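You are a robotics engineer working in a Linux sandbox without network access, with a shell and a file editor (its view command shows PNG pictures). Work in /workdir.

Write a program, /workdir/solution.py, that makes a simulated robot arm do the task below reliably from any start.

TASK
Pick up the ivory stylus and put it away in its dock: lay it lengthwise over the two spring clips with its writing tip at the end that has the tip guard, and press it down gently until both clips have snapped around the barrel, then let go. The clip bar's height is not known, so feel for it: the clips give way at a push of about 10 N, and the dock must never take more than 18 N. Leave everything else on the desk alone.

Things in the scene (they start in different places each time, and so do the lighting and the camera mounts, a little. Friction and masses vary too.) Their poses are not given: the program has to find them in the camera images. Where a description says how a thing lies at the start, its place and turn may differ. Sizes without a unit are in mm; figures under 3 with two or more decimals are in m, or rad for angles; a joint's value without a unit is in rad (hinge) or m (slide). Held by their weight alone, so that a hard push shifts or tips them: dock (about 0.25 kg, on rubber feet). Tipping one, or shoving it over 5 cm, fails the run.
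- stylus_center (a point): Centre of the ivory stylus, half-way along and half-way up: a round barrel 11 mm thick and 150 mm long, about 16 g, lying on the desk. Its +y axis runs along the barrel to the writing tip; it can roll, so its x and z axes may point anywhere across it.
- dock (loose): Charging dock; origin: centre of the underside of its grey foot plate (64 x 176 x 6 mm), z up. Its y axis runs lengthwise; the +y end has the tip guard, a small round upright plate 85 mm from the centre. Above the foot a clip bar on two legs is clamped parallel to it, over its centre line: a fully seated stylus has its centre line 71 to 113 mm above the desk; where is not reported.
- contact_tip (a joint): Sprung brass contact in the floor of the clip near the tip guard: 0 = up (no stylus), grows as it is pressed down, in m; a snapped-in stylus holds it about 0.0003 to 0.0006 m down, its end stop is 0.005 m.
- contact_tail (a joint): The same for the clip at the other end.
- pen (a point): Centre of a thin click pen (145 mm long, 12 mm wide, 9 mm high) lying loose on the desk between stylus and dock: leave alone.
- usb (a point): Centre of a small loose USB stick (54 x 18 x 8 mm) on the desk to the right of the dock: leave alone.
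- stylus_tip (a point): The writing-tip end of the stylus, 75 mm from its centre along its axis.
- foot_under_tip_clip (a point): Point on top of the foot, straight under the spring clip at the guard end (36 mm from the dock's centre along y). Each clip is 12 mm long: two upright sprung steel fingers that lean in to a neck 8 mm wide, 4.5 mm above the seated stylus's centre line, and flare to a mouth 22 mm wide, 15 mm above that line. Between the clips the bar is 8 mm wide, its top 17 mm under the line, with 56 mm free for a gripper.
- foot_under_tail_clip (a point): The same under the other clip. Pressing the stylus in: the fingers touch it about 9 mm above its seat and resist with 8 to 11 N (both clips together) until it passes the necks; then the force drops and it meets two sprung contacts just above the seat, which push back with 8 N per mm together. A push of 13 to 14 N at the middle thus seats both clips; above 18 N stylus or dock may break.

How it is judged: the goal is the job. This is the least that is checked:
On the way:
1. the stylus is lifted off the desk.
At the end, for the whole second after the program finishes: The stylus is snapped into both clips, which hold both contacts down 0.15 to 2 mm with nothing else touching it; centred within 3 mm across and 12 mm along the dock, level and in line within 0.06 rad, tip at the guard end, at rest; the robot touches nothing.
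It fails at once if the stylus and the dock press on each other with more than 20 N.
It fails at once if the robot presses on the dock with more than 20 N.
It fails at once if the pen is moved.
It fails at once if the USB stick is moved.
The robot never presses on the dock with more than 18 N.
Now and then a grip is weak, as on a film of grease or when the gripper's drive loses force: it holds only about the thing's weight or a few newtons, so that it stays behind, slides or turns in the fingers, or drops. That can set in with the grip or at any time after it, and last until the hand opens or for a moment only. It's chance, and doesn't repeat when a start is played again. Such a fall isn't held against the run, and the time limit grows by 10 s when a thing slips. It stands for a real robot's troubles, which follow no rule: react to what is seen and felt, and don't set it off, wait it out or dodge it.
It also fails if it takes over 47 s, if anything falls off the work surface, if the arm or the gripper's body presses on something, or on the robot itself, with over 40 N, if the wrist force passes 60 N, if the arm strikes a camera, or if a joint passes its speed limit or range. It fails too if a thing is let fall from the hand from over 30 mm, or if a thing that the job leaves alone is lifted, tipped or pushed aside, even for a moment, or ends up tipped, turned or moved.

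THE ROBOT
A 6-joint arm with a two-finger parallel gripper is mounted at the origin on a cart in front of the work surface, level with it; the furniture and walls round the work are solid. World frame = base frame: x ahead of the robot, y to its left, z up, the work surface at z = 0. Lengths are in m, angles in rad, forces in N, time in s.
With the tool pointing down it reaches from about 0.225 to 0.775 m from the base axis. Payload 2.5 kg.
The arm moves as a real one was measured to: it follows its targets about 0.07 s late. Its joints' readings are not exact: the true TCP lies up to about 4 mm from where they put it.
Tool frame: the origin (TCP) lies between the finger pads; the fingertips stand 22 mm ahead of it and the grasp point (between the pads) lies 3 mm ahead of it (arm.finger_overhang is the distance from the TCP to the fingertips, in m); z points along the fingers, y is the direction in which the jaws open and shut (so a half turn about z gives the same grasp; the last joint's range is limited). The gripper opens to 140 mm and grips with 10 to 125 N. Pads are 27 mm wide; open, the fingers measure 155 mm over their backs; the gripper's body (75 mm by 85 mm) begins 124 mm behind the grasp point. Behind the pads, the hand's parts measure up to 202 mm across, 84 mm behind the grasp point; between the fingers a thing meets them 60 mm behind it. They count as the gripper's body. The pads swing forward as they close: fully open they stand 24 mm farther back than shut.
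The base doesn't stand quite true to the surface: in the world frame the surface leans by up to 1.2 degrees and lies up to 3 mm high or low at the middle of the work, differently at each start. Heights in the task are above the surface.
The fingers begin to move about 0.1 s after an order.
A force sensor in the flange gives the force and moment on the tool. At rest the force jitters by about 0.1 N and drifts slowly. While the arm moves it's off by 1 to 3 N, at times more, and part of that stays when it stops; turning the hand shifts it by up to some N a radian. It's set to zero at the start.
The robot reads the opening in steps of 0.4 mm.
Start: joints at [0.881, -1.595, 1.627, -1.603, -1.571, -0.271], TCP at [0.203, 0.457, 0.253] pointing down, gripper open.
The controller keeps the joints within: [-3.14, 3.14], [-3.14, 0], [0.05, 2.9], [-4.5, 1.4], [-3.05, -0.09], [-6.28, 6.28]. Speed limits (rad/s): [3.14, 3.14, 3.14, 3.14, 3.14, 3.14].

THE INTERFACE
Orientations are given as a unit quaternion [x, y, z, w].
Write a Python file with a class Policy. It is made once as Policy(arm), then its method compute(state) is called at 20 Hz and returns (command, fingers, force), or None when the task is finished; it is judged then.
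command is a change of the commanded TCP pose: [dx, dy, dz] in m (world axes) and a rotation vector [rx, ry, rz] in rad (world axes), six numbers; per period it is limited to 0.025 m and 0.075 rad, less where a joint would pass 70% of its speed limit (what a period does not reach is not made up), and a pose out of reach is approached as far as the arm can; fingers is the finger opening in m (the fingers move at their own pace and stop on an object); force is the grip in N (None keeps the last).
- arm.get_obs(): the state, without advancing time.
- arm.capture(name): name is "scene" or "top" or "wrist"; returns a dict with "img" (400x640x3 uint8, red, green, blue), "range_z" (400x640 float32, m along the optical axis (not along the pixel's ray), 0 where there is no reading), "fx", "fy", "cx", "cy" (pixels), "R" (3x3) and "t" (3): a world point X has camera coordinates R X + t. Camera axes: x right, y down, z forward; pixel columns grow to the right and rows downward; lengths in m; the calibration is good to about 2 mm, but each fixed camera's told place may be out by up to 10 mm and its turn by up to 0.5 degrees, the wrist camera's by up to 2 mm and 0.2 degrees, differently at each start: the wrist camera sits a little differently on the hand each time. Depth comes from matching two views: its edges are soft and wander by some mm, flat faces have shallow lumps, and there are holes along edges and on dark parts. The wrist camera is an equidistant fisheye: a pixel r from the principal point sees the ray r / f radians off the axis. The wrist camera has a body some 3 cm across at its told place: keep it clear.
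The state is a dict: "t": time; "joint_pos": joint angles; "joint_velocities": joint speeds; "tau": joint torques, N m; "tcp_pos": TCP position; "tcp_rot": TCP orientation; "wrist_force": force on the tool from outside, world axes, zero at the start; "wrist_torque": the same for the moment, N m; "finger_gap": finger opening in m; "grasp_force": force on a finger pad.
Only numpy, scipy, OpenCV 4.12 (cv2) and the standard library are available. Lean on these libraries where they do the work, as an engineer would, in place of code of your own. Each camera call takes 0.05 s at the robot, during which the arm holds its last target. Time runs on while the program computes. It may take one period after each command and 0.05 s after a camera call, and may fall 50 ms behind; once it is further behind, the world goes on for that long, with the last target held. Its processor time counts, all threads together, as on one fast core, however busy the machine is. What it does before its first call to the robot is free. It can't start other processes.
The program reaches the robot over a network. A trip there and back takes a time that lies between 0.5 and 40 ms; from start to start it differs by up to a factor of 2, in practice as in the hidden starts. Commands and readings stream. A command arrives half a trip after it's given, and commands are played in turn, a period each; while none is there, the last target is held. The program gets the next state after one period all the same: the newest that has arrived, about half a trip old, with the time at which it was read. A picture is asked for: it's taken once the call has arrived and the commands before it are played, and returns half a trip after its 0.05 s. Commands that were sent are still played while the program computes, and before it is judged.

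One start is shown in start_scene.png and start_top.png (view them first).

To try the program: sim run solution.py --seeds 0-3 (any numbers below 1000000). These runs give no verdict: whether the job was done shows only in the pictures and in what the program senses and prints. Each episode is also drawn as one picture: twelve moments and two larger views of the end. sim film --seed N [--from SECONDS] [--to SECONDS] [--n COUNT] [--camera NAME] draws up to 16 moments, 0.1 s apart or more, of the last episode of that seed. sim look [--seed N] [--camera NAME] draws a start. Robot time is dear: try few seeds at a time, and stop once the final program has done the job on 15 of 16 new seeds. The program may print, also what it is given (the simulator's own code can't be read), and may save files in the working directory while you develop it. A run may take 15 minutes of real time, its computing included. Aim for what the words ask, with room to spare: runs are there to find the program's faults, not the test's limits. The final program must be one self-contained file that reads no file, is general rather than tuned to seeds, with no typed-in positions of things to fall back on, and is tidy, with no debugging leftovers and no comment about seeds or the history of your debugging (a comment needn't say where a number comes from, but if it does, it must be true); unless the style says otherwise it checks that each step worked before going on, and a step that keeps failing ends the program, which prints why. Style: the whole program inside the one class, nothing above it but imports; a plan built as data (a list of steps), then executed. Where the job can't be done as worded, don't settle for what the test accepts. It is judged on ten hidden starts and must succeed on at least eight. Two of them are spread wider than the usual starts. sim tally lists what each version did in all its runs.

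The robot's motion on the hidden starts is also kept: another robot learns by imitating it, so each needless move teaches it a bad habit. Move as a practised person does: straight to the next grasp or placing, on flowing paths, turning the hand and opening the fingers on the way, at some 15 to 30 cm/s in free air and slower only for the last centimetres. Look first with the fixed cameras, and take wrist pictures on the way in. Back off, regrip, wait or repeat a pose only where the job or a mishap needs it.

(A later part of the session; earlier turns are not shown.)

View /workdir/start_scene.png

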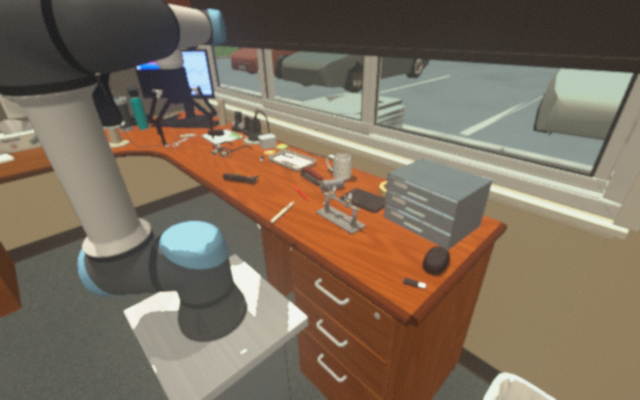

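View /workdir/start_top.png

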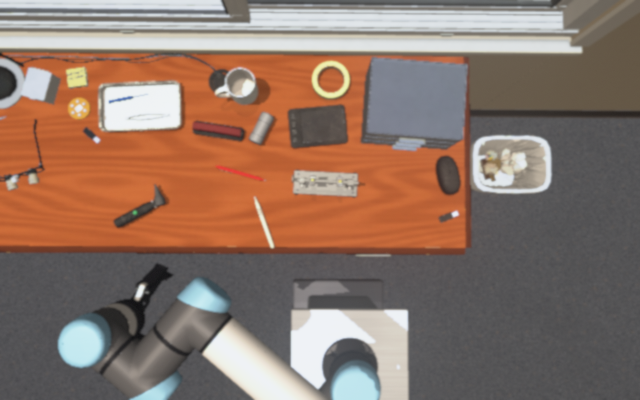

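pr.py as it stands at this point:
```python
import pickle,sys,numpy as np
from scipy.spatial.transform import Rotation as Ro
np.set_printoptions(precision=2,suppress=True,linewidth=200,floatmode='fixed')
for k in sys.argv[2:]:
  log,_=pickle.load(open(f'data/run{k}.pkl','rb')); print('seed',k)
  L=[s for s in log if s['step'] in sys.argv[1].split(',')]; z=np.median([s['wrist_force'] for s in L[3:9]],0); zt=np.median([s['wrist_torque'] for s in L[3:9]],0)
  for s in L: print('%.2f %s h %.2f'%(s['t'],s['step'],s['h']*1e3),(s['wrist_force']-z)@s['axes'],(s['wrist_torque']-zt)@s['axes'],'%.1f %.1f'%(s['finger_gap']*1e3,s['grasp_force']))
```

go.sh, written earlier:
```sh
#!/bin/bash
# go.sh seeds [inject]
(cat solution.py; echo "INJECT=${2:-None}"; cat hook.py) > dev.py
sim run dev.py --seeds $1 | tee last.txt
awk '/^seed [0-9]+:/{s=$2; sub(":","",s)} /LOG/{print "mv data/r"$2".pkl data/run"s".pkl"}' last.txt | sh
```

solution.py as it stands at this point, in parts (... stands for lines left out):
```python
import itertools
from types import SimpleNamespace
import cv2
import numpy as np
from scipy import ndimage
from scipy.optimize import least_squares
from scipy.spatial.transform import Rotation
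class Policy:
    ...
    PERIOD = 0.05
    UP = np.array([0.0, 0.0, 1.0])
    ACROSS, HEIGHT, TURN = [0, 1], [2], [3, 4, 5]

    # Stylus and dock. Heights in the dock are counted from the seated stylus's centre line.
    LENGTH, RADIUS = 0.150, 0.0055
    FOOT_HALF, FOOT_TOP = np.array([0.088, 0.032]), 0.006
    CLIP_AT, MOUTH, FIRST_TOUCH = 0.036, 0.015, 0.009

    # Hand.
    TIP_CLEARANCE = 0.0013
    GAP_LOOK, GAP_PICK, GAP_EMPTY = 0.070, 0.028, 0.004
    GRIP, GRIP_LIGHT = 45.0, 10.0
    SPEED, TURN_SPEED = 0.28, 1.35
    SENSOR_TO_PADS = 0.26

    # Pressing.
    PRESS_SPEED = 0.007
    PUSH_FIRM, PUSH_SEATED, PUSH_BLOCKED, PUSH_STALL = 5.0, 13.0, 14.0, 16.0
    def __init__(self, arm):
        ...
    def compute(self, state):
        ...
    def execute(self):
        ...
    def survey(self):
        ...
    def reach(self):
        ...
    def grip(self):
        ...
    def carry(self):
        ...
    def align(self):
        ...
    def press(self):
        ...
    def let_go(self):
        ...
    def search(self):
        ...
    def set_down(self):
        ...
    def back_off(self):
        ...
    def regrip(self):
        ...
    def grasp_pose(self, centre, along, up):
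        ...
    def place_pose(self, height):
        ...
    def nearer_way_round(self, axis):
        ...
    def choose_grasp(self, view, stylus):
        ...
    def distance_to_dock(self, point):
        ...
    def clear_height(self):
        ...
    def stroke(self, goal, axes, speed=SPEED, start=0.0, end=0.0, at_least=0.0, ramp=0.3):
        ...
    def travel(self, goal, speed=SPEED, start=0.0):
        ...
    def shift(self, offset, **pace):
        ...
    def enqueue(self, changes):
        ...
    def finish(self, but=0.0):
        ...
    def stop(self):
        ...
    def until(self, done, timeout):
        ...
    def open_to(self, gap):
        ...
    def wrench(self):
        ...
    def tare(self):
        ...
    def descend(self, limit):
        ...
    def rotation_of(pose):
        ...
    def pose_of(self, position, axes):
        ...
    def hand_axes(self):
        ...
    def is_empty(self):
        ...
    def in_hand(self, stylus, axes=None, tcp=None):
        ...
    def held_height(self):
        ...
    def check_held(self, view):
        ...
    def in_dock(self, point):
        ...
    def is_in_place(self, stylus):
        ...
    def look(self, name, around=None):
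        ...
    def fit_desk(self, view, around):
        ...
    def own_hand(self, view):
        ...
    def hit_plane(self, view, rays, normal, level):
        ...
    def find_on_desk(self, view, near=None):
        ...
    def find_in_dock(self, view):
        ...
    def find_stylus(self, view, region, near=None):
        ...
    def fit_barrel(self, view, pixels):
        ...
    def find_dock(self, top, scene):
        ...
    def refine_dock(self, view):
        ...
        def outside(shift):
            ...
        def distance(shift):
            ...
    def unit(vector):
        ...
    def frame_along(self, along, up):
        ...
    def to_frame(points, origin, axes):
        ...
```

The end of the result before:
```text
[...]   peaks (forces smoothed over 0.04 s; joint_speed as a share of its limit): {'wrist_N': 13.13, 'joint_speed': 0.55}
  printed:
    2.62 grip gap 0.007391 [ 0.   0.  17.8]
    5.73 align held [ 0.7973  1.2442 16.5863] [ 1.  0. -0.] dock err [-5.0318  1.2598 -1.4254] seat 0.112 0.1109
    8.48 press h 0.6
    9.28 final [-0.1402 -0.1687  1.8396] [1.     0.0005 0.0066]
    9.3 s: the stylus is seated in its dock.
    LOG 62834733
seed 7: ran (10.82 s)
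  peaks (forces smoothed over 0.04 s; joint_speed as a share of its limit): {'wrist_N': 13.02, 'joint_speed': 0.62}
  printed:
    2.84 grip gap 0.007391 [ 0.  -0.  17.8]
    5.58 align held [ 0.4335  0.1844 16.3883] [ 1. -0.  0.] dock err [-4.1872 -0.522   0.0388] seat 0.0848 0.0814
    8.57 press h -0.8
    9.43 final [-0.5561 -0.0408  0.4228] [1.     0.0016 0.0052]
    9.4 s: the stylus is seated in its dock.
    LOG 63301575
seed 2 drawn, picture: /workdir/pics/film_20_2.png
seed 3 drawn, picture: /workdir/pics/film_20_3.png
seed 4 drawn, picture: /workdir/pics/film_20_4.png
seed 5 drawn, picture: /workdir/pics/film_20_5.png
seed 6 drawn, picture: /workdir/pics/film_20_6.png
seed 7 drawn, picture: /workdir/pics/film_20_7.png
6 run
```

```bash
cd /workdir; cat > tr.py <<'E'
import pickle,sys,numpy as np
np.set_printoptions(precision=1,suppress=True,linewidth=200,floatmode='fixed')
log,pics=pickle.load(open(f'data/run{sys.argv[1]}.pkl','rb')); a,b=map(float,sys.argv[2:4])
print([(n,st,round(s['t'],2)) for n,st,c,s in pics])
for p,s in zip(log,log[1:]):
  if a<=s['t']<=b: print('%.2f %-7s'%(s['t'],s['step']),s['tcp_pos']*1e3,'v',(s['tcp_pos']-p['tcp_pos'])/max(1e-3,s['t']-p['t'])*1e3,'yaw %.2f'%s['pose'][3],'F',s['wrist_force'],'%.1f %.1f'%(s['finger_gap']*1e3,s['grasp_force']))
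E
python3 tr.py 5 0 7; python3 pr.py press 7 | awk 'NR%2'
```

```text
[('top', 'survey', 0.0), ('scene', 'survey', 0.0), ('wrist', 'survey', 0.0), ('wrist', 'reach', 1.37), ('wrist', 'align', 5.74), ('wrist', 'let go', 10.62)]
0.27 reach   [203.4 456.8 253.2] v [ 0.1 -0.0 -0.0] yaw 1.17 F [-0.0 -0.2  0.3] 140.0 0.0
0.32 reach   [203.7 456.7 253.2] v [ 6.1 -1.9  0.2] yaw 1.20 F [-0.6 -0.2  0.4] 140.0 0.0
0.37 reach   [205.2 456.2 253.2] v [ 31.6 -10.5   0.7] yaw 1.25 F [-1.5  0.6  0.3] 136.2 0.0
0.42 reach   [209.4 454.8 253.3] v [ 83.1 -27.9   0.9] yaw 1.31 F [-1.9  1.6 -0.3] 124.1 0.0
0.47 reach   [216.9 452.3 253.3] v [149.8 -50.1  -0.1] yaw 1.37 F [-2.6  0.7 -0.4] 111.3 0.0
0.52 reach   [227.4 448.8 253.1] v [209.8 -69.9  -2.9] yaw 1.42 F [-1.6  0.7 -0.2] 98.8 0.0
0.57 reach   [239.7 444.7 252.2] v [246.2 -82.0 -18.0] yaw 1.45 F [-0.6 -0.4  0.1] 86.4 0.0
0.62 reach   [252.6 440.3 249.8] v [258.7 -86.7 -48.9] yaw 1.46 F [-1.2 -0.7  0.6] 73.9 0.0
0.67 reach   [265.6 436.0 245.4] v [259.5 -87.7 -87.0] yaw 1.46 F [-0.6 -0.2  0.8] 70.0 0.0
0.72 reach   [278.5 431.5 239.4] v [ 258.7  -88.4 -121.5] yaw 1.46 F [-0.9 -1.4  0.3] 70.0 0.0
0.77 reach   [291.4 427.1 232.2] v [ 256.8  -88.6 -143.6] yaw 1.46 F [-0.8 -0.5 -0.5] 70.0 0.0
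0.82 reach   [304.2 422.7 224.7] v [ 256.7  -88.5 -150.7] yaw 1.46 F [-0.1 -0.5 -0.0] 70.0 0.0
0.87 reach   [317.0 418.3 217.1] v [ 256.9  -87.8 -151.0] yaw 1.46 F [ 0.1  0.0 -1.3] 70.0 0.0
0.92 reach   [329.9 413.9 209.6] v [ 257.1  -87.4 -150.1] yaw 1.46 F [-0.8  0.0 -0.2] 70.0 0.0
0.97 reach   [342.8 409.6 202.1] v [ 257.3  -87.2 -149.8] yaw 1.46 F [-1.9  0.1  1.2] 70.0 0.0
1.02 reach   [355.7 405.2 194.6] v [ 258.1  -87.4 -149.1] yaw 1.46 F [-2.1 -0.1  0.8] 70.0 0.0
1.07 reach   [368.5 400.8 187.1] v [ 256.9  -87.5 -150.5] yaw 1.46 F [-2.3 -0.2  0.7] 70.0 0.0
1.12 reach   [381.4 396.4 179.6] v [ 257.3  -87.7 -150.1] yaw 1.46 F [-2.0 -0.7  1.4] 70.0 0.0
1.17 reach   [394.2 392.1 172.1] v [ 257.4  -87.3 -149.5] yaw 1.46 F [-0.9 -0.4  0.9] 70.0 0.0
1.22 reach   [407.1 387.7 164.7] v [ 257.6  -87.6 -149.7] yaw 1.46 F [-2.0  0.1  1.0] 70.0 0.0
1.27 reach   [420.0 383.3 157.2] v [ 257.4  -87.6 -149.7] yaw 1.46 F [-2.0  0.8  0.1] 70.0 0.0
1.32 reach   [432.9 378.9 149.7] v [ 257.2  -87.3 -149.9] yaw 1.46 F [-0.6  0.9  0.5] 70.0 0.0
1.37 reach   [445.4 374.7 142.2] v [ 251.3  -85.8 -149.9] yaw 1.46 F [ 0.5 -0.6 -0.2] 70.0 0.0
1.49 reach   [463.2 367.9 129.0] v [ 142.4  -54.0 -105.5] yaw 1.46 F [-1.1 -1.1 -0.0] 70.0 0.0
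1.54 reach   [466.8 367.4 126.2] v [ 70.7  -9.5 -55.6] yaw 1.46 F [-1.0 -0.6  2.4] 70.0 0.0
1.59 reach   [470.9 366.1 119.8] v [  83.3  -27.1 -128.9] yaw 1.46 F [ 0.9 -0.1  1.4] 70.0 0.0
1.64 reach   [473.0 365.1 111.7] v [  41.5  -20.3 -160.6] yaw 1.46 F [ 0.7 -0.0  0.3] 66.1 0.0
1.69 reach   [473.3 364.5 102.8] v [   7.0  -10.9 -179.6] yaw 1.46 F [-0.0 -0.9  0.6] 54.1 0.0
1.74 reach   [473.0 364.1  92.8] v [  -6.2   -7.5 -199.8] yaw 1.46 F [-0.6 -0.6  1.8] 41.2 0.0
1.79 reach   [472.7 363.8  81.8] v [  -7.8   -5.9 -219.2] yaw 1.46 F [-1.2 -2.3  0.6] 29.6 0.0
1.84 reach   [472.4 363.6  70.3] v [  -5.4   -4.5 -229.7] yaw 1.46 F [ 0.1 -0.6  0.2] 28.0 0.0
1.89 reach   [472.2 363.5  59.2] v [  -4.0   -1.9 -223.5] yaw 1.46 F [-0.6 -0.5  0.2] 28.0 0.0
1.94 reach   [472.0 363.4  49.3] v [  -3.5   -1.8 -197.4] yaw 1.46 F [-0.4 -0.6 -0.9] 28.0 0.0
1.99 reach   [471.9 363.4  41.5] v [  -3.0   -1.4 -155.3] yaw 1.46 F [ 0.3 -0.5 -0.2] 28.0 0.0
2.04 reach   [471.8 363.3  36.1] v [  -0.9   -0.3 -108.2] yaw 1.46 F [ 0.0 -0.7 -0.2] 28.0 0.0
2.09 reach   [471.9 363.4  32.6] v [  1.6   0.8 -70.2] yaw 1.46 F [ 0.1 -0.4  0.4] 28.0 0.0
2.14 reach   [472.0 363.4  29.9] v [  2.2   0.9 -54.0] yaw 1.46 F [-0.7 -0.3  0.0] 28.0 0.0
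2.19 reach   [472.1 363.5  27.6] v [  2.6   1.4 -46.7] yaw 1.46 F [-0.3 -0.5  0.3] 28.0 0.0
2.24 reach   [472.1 363.5  25.4] v [ -0.7  -0.4 -43.5] yaw 1.46 F [-1.1 -0.3  0.1] 28.0 0.0
2.29 reach   [472.1 363.5  23.7] v [ -0.7  -0.2 -34.1] yaw 1.46 F [ 0.1 -0.2  0.8] 28.0 0.0
2.34 reach   [472.1 363.5  22.8] v [  1.4  -0.2 -17.1] yaw 1.46 F [-6.7 -4.4 16.3] 28.0 7.8
2.39 grip    [472.1 363.5  22.9] v [0.1 0.4 0.4] yaw 1.46 F [-7.0 -5.0 16.7] 28.0 8.1
2.44 grip    [472.1 363.5  23.2] v [-1.3 -0.4  7.3] yaw 1.46 F [-0.3 -0.9 -0.4] 28.0 0.0
2.49 grip    [472.2 363.5  23.8] v [ 2.0  0.6 11.2] yaw 1.46 F [ 0.2 -0.7  0.7] 28.0 0.0
2.54 grip    [472.2 363.5  23.9] v [0.7 0.1 2.8] yaw 1.46 F [-0.2 -0.6  0.8] 24.1 0.0
2.59 grip    [472.2 363.5  23.9] v [-0.8 -0.2 -0.5] yaw 1.46 F [-1.4 -0.2  0.5] 12.1 0.2
2.64 carry   [472.3 363.5  24.1] v [2.7 0.8 3.5] yaw 1.46 F [-0.1 -1.0  2.8] 7.4 46.4
2.69 carry   [472.3 363.5  24.1] v [ 0.2 -0.1  0.1] yaw 1.46 F [-0.6 -1.1  2.5] 7.4 46.4
2.74 carry   [472.1 363.5  24.2] v [-3.0 -0.9  2.5] yaw 1.46 F [-0.1 -0.6 -0.3] 7.4 46.1
2.79 carry   [472.0 363.4  25.3] v [-3.9 -1.9 21.4] yaw 1.46 F [-0.1 -0.7 -0.6] 7.4 46.1
2.84 carry   [471.8 363.3  28.5] v [-3.2 -1.7 64.2] yaw 1.46 F [-0.3 -0.6 -1.7] 7.4 46.1
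2.89 carry   [471.7 363.2  34.4] v [ -1.2  -1.0 119.1] yaw 1.46 F [ 0.3 -1.0 -2.3] 7.4 46.1
2.94 carry   [471.8 363.3  42.9] v [  1.1   0.9 169.7] yaw 1.46 F [ 0.5 -1.1 -1.9] 7.4 46.1
2.99 carry   [472.0 363.4  52.9] v [  3.4   1.5 200.1] yaw 1.48 F [-0.2 -1.3  0.1] 7.4 46.1
3.04 carry   [472.1 363.2  63.4] v [  2.8  -2.3 209.7] yaw 1.51 F [-0.1 -0.3 -0.9] 7.4 46.1
3.09 carry   [472.2 362.3  73.9] v [  2.6 -18.3 210.1] yaw 1.56 F [-0.6  0.3 -0.4] 7.4 46.1
3.14 carry   [472.4 359.8  84.4] v [  4.4 -49.9 208.8] yaw 1.62 F [-0.8 -0.8 -0.4] 7.4 46.1
3.19 carry   [472.8 355.3  94.8] v [  7.6 -90.3 208.0] yaw 1.69 F [-0.1 -0.7  0.6] 7.4 46.1
3.24 carry   [473.4 349.0 105.1] v [  10.8 -126.3  207.6] yaw 1.76 F [-0.5 -0.2  1.0] 7.4 46.1
3.29 carry   [474.1 341.6 115.3] v [  14.0 -147.4  203.2] yaw 1.82 F [-1.3 -0.5  2.5] 7.4 46.1
3.34 carry   [474.9 333.9 124.5] v [  15.8 -154.0  184.4] yaw 1.89 F [-1.3 -0.6  0.9] 7.4 46.1
3.39 carry   [475.7 326.2 131.7] v [  16.0 -154.7  142.9] yaw 1.96 F [-0.6 -1.5  1.3] 7.4 46.1
3.44 carry   [476.4 318.4 136.0] v [  13.8 -155.3   87.0] yaw 2.02 F [-1.8 -1.4  1.0] 7.4 46.1
3.49 carry   [477.0 310.7 137.9] v [  13.3 -155.2   38.4] yaw 2.09 F [-2.5 -1.6 -0.0] 7.4 46.1
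3.54 carry   [477.6 302.9 138.3] v [  11.9 -156.0    8.1] yaw 2.15 F [-0.5 -1.8 -0.2] 7.4 46.1
3.59 carry   [478.1 295.1 138.3] v [  10.7 -156.0   -1.6] yaw 2.22 F [-2.4 -0.7 -0.6] 7.4 46.1
3.64 carry   [478.8 287.3 138.2] v [  12.2 -155.1   -1.9] yaw 2.29 F [-1.3 -1.1 -1.0] 7.4 46.1
3.69 carry   [479.4 279.6 138.1] v [  13.2 -155.1   -0.8] yaw 2.35 F [-0.7 -0.9 -0.3] 7.4 46.1
3.74 carry   [480.1 271.8 138.1] v [  13.4 -154.9   -0.5] yaw 2.42 F [-0.4 -2.3 -0.5] 7.4 46.1
3.79 carry   [480.7 264.1 138.1] v [  13.3 -154.8   -0.1] yaw 2.49 F [-0.1 -2.8 -0.7] 7.4 46.2
3.84 carry   [481.4 256.3 138.1] v [  13.3 -154.8   -0.0] yaw 2.55 F [-1.7 -2.6 -0.9] 7.4 46.2
3.89 carry   [482.1 248.6 138.1] v [  13.5 -155.1   -0.1] yaw 2.62 F [-0.6 -1.2 -1.6] 7.4 46.2
3.94 carry   [482.8 240.8 138.1] v [  13.6 -154.7    0.1] yaw 2.68 F [-2.0 -2.3  0.5] 7.4 46.2
3.99 carry   [483.4 233.1 138.1] v [  13.2 -155.1   -0.2] yaw 2.75 F [-1.2 -2.2  0.0] 7.4 46.2
4.04 carry   [484.1 225.4 138.1] v [  13.3 -154.8    0.1] yaw 2.82 F [ 0.3 -3.7  1.3] 7.4 46.2
4.09 carry   [484.8 217.6 138.1] v [  13.7 -154.8    0.1] yaw 2.88 F [-1.2 -2.9 -0.0] 7.4 46.2
4.14 carry   [485.4 209.9 138.1] v [  13.4 -154.7    0.2] yaw 2.95 F [-2.0 -3.1 -1.1] 7.4 46.2
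4.19 carry   [486.1 202.1 138.1] v [  13.4 -155.0   -0.3] yaw 3.02 F [-1.4 -3.1  0.3] 7.4 46.2
4.24 carry   [486.8 194.4 138.1] v [  13.2 -154.8    0.0] yaw 3.08 F [ 0.7 -2.9  0.1] 7.4 46.2
4.29 carry   [487.5 186.6 138.1] v [  13.5 -155.0    0.1] yaw 3.15 F [-1.1 -3.4  0.4] 7.4 46.2
4.34 carry   [488.1 178.9 138.1] v [  13.2 -154.7   -0.2] yaw 3.21 F [-0.0 -3.1  1.6] 7.4 46.2
4.39 carry   [488.8 171.2 138.1] v [  13.4 -154.8    0.2] yaw 3.28 F [-0.3 -3.6  0.6] 7.4 46.2
4.44 carry   [489.5 163.4 138.1] v [  13.6 -154.8   -0.1] yaw 3.35 F [-0.4 -2.4  0.1] 7.4 46.2
4.49 carry   [490.1 155.7 138.1] v [  13.5 -155.2   -0.0] yaw 3.41 F [-1.2 -3.3  0.4] 7.4 46.2
4.54 carry   [490.8 147.9 138.1] v [  13.4 -154.7    0.1] yaw 3.48 F [-1.3 -4.2 -0.5] 7.4 46.2
4.59 carry   [491.5 140.2 138.1] v [  13.4 -154.8    0.1] yaw 3.55 F [ 0.2 -4.8 -0.4] 7.4 46.2
4.64 carry   [492.2 132.4 138.1] v [  13.4 -155.0   -0.1] yaw 3.61 F [ 0.6 -3.2 -0.9] 7.4 46.2
4.69 carry   [492.9 124.7 138.1] v [  14.1 -154.8    1.1] yaw 3.68 F [ 0.2 -3.5 -0.5] 7.4 46.2
4.74 carry   [493.5 116.9 138.1] v [  12.4 -155.0   -1.2] yaw 3.75 F [ 0.4 -2.8  0.8] 7.4 46.2
4.79 carry   [494.2 109.2 138.1] v [  13.5 -154.7    0.1] yaw 3.81 F [-1.0 -4.8 -0.9] 7.4 46.2
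4.84 carry   [494.8 101.5 138.1] v [  13.5 -154.8    0.0] yaw 3.88 F [-0.8 -3.2 -0.3] 7.4 46.2
4.89 carry   [495.5  93.7 138.1] v [  13.4 -154.9   -0.0] yaw 3.94 F [-0.3 -3.2 -1.7] 7.4 46.2
4.94 carry   [496.2  86.0 138.1] v [  13.2 -154.8   -0.1] yaw 4.01 F [-0.0 -3.4 -0.3] 7.4 46.2
4.99 carry   [496.8  78.2 138.1] v [  13.6 -155.1   -0.1] yaw 4.08 F [-0.3 -4.1 -0.7] 7.4 46.2
5.04 carry   [497.5  70.5 138.1] v [  13.5 -154.6    0.2] yaw 4.14 F [ 1.8 -3.0 -1.1] 7.4 46.2
5.09 carry   [498.2  62.8 138.1] v [  13.5 -154.9    0.0] yaw 4.21 F [ 1.2 -3.2 -0.6] 7.4 46.2
5.14 carry   [498.9  55.0 138.1] v [  13.3 -154.9    0.1] yaw 4.28 F [ 2.3 -3.8  0.6] 7.4 46.2
5.19 carry   [499.5  47.3 138.1] v [  13.4 -154.8   -0.1] yaw 4.34 F [ 2.1 -4.0  0.2] 7.4 46.2
5.24 carry   [500.2  39.5 138.1] v [  13.3 -155.2   -0.1] yaw 4.41 F [ 1.4 -4.6  0.2] 7.4 46.2
5.29 carry   [500.9  31.8 138.1] v [  13.6 -154.7    0.3] yaw 4.47 F [ 1.1 -3.8 -0.9] 7.4 46.2
5.34 carry   [501.5  24.0 138.1] v [  13.3 -154.8   -0.3] yaw 4.52 F [ 2.0 -3.0 -1.5] 7.4 46.2
5.39 carry   [502.2  16.3 138.1] v [  13.4 -154.9    0.0] yaw 4.56 F [ 2.4 -3.2 -1.7] 7.4 46.2
5.44 carry   [502.9   8.5 138.1] v [  13.5 -155.1    0.0] yaw 4.57 F [ 1.7 -3.9 -1.3] 7.4 46.2
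5.49 carry   [503.5   0.8 138.1] v [  13.2 -154.7    0.0] yaw 4.57 F [ 2.2 -3.9 -0.6] 7.4 46.2
5.54 carry   [504.2  -6.9 138.1] v [  13.6 -154.8    0.2] yaw 4.57 F [ 2.7 -3.8 -0.6] 7.4 46.2
5.59 carry   [504.9 -14.7 138.1] v [  13.2 -154.9   -0.2] yaw 4.57 F [ 3.1 -3.9 -0.7] 7.4 46.2
5.64 carry   [505.6 -22.4 138.1] v [  13.5 -154.9   -0.1] yaw 4.57 F [ 1.7 -3.8 -0.2] 7.4 46.2
5.69 carry   [506.2 -30.0 138.0] v [  13.2 -151.2   -1.4] yaw 4.57 F [ 2.5 -4.6  0.1] 7.4 46.2
5.74 align   [506.8 -36.8 137.7] v [  12.4 -136.2   -7.0] yaw 4.57 F [ 2.2 -4.0  0.1] 7.4 46.2
5.87 align   [507.4 -44.9 135.6] v [  4.4 -64.6 -16.1] yaw 4.57 F [ 2.2 -4.1  0.4] 7.4 46.2
5.92 align   [507.7 -45.7 134.8] v [  5.4 -17.4 -17.7] yaw 4.57 F [ 2.0 -3.9  1.2] 7.4 46.2
5.97 align   [507.7 -46.6 132.4] v [  1.0 -17.5 -47.0] yaw 4.56 F [ 2.0 -4.5  0.8] 7.4 46.2
6.02 align   [507.7 -46.8 129.3] v [ -0.9  -3.6 -63.1] yaw 4.55 F [ 2.0 -4.0 -0.0] 7.4 46.2
6.07 align   [507.5 -46.5 125.4] v [ -3.2   6.9 -76.7] yaw 4.55 F [ 2.6 -5.3  0.5] 7.4 46.2
6.12 align   [507.3 -46.1 121.1] v [ -4.9   7.9 -87.3] yaw 4.55 F [ 2.4 -4.0 -0.7] 7.4 46.2
6.17 align   [507.0 -45.7 116.7] v [ -4.4   7.4 -86.5] yaw 4.55 F [ 2.4 -4.2  0.0] 7.4 46.2
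6.22 align   [506.9 -45.5 112.8] v [ -3.0   4.4 -78.0] yaw 4.55 F [ 2.0 -4.5 -0.1] 7.4 46.2
6.27 align   [506.8 -45.4 109.5] v [ -1.2   2.0 -67.5] yaw 4.55 F [ 2.1 -3.6 -1.0] 7.4 46.2
6.32 align   [506.8 -45.4 106.5] v [ -0.1   0.0 -58.3] yaw 4.55 F [ 1.5 -3.9 -0.3] 7.4 46.2
6.37 align   [506.8 -45.4 104.1] v [ -0.2   0.1 -49.6] yaw 4.55 F [ 2.5 -4.0 -0.3] 7.4 46.2
6.42 align   [506.8 -45.4 102.0] v [  0.3  -0.2 -40.6] yaw 4.55 F [ 2.2 -3.6 -0.1] 7.4 46.2
6.47 align   [506.8 -45.4 100.6] v [ -0.2  -0.1 -29.3] yaw 4.55 F [ 2.4 -4.4 -0.5] 7.4 46.2
6.52 align   [506.8 -45.4  99.7] v [ -0.6   0.6 -17.8] yaw 4.55 F [ 2.7 -4.0 -0.1] 7.4 46.2
6.57 align   [506.8 -45.4  99.2] v [ 0.7 -0.6 -9.3] yaw 4.55 F [ 2.5 -4.1  0.1] 7.4 46.2
6.62 align   [506.8 -45.4  98.9] v [ 0.6 -0.1 -6.8] yaw 4.55 F [ 2.3 -4.5 -0.3] 7.4 46.2
6.67 align   [506.9 -45.4  98.5] v [ 0.3 -0.3 -6.5] yaw 4.55 F [ 2.9 -4.5  0.1] 7.4 46.2
6.72 align   [506.9 -45.4  98.2] v [ 0.0  0.2 -7.0] yaw 4.55 F [ 2.3 -5.1  0.2] 7.4 46.2
6.77 align   [506.9 -45.4  97.9] v [ 0.1 -0.2 -6.7] yaw 4.55 F [ 2.4 -4.8  0.3] 7.4 46.2
6.82 press   [506.9 -45.4  97.5] v [-0.1  0.3 -7.1] yaw 4.55 F [ 2.5 -4.5  0.5] 7.4 46.2
6.87 press   [506.9 -45.4  97.2] v [ 0.1 -0.2 -6.8] yaw 4.55 F [ 2.2 -4.4 -0.3] 7.4 46.2
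6.92 press   [506.9 -45.4  96.8] v [-0.2  0.1 -7.1] yaw 4.55 F [ 2.2 -4.4 -0.3] 7.4 46.2
6.97 press   [506.9 -45.4  96.5] v [ 0.1  0.2 -6.8] yaw 4.55 F [ 2.2 -4.1 -0.1] 7.4 46.2
seed 7
5.62 press h 12.72 [-0.38  0.03 -0.26] [ 0.00  0.02 -0.00] 7.4 46.0
5.72 press h 12.03 [-0.19  0.06  0.12] [0.01 0.02 0.01] 7.4 46.0
5.83 press h 11.32 [-0.15  0.27 -0.01] [-0.00 -0.01  0.02] 7.4 46.0
5.92 press h 10.64 [ 0.13 -0.20  0.01] [ 0.01 -0.02 -0.01] 7.4 46.0
6.03 press h 9.96 [-0.04 -0.26  0.11] [0.02 0.01 0.00] 7.4 46.0
6.12 press h 9.36 [-0.09 -0.39  2.39] [-0.11 -0.00 -0.04] 7.4 46.3
6.22 press h 8.99 [0.01 1.46 7.49] [ 0.46 -0.04 -0.00] 7.4 46.7
6.33 press h 8.68 [0.01 1.22 8.47] [ 0.41 -0.04  0.01] 7.4 46.7
6.42 press h 8.38 [0.07 1.25 8.55] [ 0.37 -0.04 -0.00] 7.4 46.8
6.53 press h 8.09 [-0.01  0.77  8.53] [ 0.30 -0.04  0.00] 7.4 46.8
6.62 press h 7.79 [-0.26  0.75  8.93] [ 0.23 -0.04 -0.01] 7.4 46.8
6.72 press h 7.47 [0.35 0.05 8.10] [ 0.15 -0.03 -0.01] 7.4 46.7
6.83 press h 7.13 [-0.02  0.08  7.46] [ 0.10 -0.02 -0.03] 7.4 46.7
6.92 press h 6.75 [-0.43 -0.17  6.66] [ 0.02 -0.03  0.00] 7.4 46.6
7.03 press h 6.34 [-0.27 -0.15  6.10] [-0.01 -0.01 -0.02] 7.4 46.5
7.12 press h 5.89 [-0.44 -0.55  5.19] [-0.09 -0.02 -0.00] 7.4 46.5
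7.22 press h 5.39 [-0.20 -0.41  4.30] [-0.16 -0.01 -0.00] 7.4 46.4
7.33 press h 4.85 [ 0.32 -0.65  2.68] [-0.21  0.00 -0.00] 7.4 46.2
7.42 press h 4.25 [-0.13 -0.90  2.07] [-0.25 -0.01  0.00] 7.4 46.2
7.53 press h 3.60 [ 0.07 -0.92  0.50] [-0.31 -0.02  0.00] 7.4 46.0
7.62 press h 2.87 [ 0.10 -1.65 -0.74] [-0.36 -0.01 -0.01] 7.4 45.9
7.72 press h 2.11 [ 0.12 -0.79 -1.81] [-0.32  0.01  0.01] 7.4 45.9
7.83 press h 1.34 [ 0.35 -1.06 -2.39] [-0.27 -0.00  0.00] 7.4 45.8
7.92 press h 0.75 [-0.20 -0.16  1.33] [-0.14 -0.01 -0.03] 7.4 46.1
8.03 press h 0.29 [-0.43  1.01  6.19] [ 0.46 -0.00  0.00] 7.4 46.6
8.12 press h -0.06 [-0.05  2.03  8.10] [0.66 0.00 0.00] 7.4 46.8
8.22 press h -0.33 [-0.53  1.82  9.41] [0.70 0.01 0.00] 7.4 46.9
8.32 press h -0.51 [-0.74  1.91 10.76] [ 0.66  0.02 -0.01] 7.4 47.0
8.43 press h -0.68 [-0.38  1.51 11.73] [ 0.58  0.02 -0.02] 7.4 47.1
8.53 press h -0.79 [-0.38  1.43 12.64] [ 0.50 -0.00  0.00] 7.4 47.2
```

```bash
cd /workdir; sed -i 's/TIP_CLEARANCE = 0.0013/TIP_CLEARANCE = 0.0016/' solution.py
./go.sh 8 '("carry",0.05,4,0.016)'; ./go.sh 9-10 '("carry",1.0,4,0.016)';  ./go.sh 11-12 '("align",0.1,4,0.016)'
```

```text
seed 8: ran (14.55 s)
  peaks (forces smoothed over 0.04 s; joint_speed as a share of its limit): {'wrist_N': 12.7, 'joint_speed': 0.6}
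  printed:
    2.67 grip gap 0.007391 [ 0.   0.  18.1]
    3.2 s, carry: hand empty
    5.66 grip gap 0.007391 [ 0.   0.  18.1]
    9.57 align held [-0.1484  0.0388 16.9405] [-1. -0.  0.] dock err [-3.2268  6.6751  0.5259] seat 0.0986 0.0963
    12.38 press h -0.3
    13.18 final [1.3754 0.0726 0.855 ] [ 1.     -0.0047  0.0012]
    13.2 s: the stylus is seated in its dock.
    WEAK 2.92 3.12 carry 0.0
    LOG 23073732
seed 8 drawn, picture: /workdir/pics/film_21_8.png
1 run
seed 9: ran (14.57 s)
  peaks (forces smoothed over 0.04 s; joint_speed as a share of its limit): {'wrist_N': 13.11, 'joint_speed': 0.34}
  printed:
    2.67 grip gap 0.007391 [-0.  -0.  18.1]
    4.2 s, carry: hand empty
    6.42 grip gap 0.007391 [ 0.      1.8827 18.1   ]
    9.49 align held [ 1.6094  1.6571 16.8596] [-1. -0.  0.] dock err [-2.8949  0.4578 -0.0534] seat 0.1013 0.101
    12.39 press h -0.1
    13.19 final [1.0869 0.1839 1.1505] [ 1.      0.0019 -0.0038]
    13.2 s: the stylus is seated in its dock.
    WEAK 3.87 4.13 carry 0.0
    LOG 55512473
seed 10: ran (16.9 s)
  peaks (forces smoothed over 0.04 s; joint_speed as a share of its limit): {'wrist_N': 13.26, 'joint_speed': 0.36}
  printed:
    2.97 grip gap 0.007391 [-0.  -0.  18.1]
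    4.5 s, carry: hand empty
    8.72 grip gap 0.007391 [-0.    -0.548 18.1  ]
    11.85 align held [ 2.0069 -0.7025 17.0553] [-0.9998 -0.     -0.0212] dock err [0.5778 3.7857 1.9962] seat 0.0927 0.0904
    14.65 press h 0.1
    15.5 final [ 1.1969 -0.0792  1.3598] [1.     0.0025 0.0024]
    15.5 s: the stylus is seated in its dock.
    WEAK 4.17 4.45 carry 0.0
    LOG 51919713
seed 9 drawn, picture: /workdir/pics/film_23_9.png
seed 10 drawn, picture: /workdir/pics/film_23_10.png
2 run
seed 11: ran (11.52 s)
  peaks (forces smoothed over 0.04 s; joint_speed as a share of its limit): {'wrist_N': 15.36, 'joint_speed': 0.56}
  printed:
    2.59 grip gap 0.0077800000000000005 [-0.  -0.  18.1]
    6.72 align held [ 1.9502  1.5331 16.747 ] [-1. -0.  0.] dock err [-5.5129  6.4745 -0.1653] seat 0.0778 0.0768
    6.72 press h 13.1
    6.7 s, press: hand empty
    7.2 s, search: stylus on the clips
    9.28 press h -0.2
    10.12 final [-3.8622  0.2268  1.1765] [ 1.     -0.0008  0.0037]
    10.1 s: the stylus is seated in its dock.
    WEAK 5.87 6.67 align 0.0
    LOG 78007118
seed 12: ran (11.99 s)
  peaks (forces smoothed over 0.04 s; joint_speed as a share of its limit): {'wrist_N': 13.34, 'joint_speed': 0.54}
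  printed:
    3.11 grip gap 0.007391 [ 0.   0.  18.1]
    7.23 align held [ 0.276   0.3963 16.9579] [-1. -0.  0.] dock err [1.6227 0.9154 2.8731] seat 0.0784 0.0799
    7.23 press h 13.4
    7.2 s, press: hand empty
    7.7 s, search: stylus on the clips
    9.75 press h 0.1
    10.6 final [-1.166   0.0539  1.6689] [ 1.     -0.0018 -0.    ]
    10.6 s: the stylus is seated in its dock.
    WEAK 6.43 7.18 align 0.8
    LOG 77014886
seed 11 drawn, picture: /workdir/pics/film_25_11.png
seed 12 drawn, picture: /workdir/pics/film_25_12.png
2 run
```

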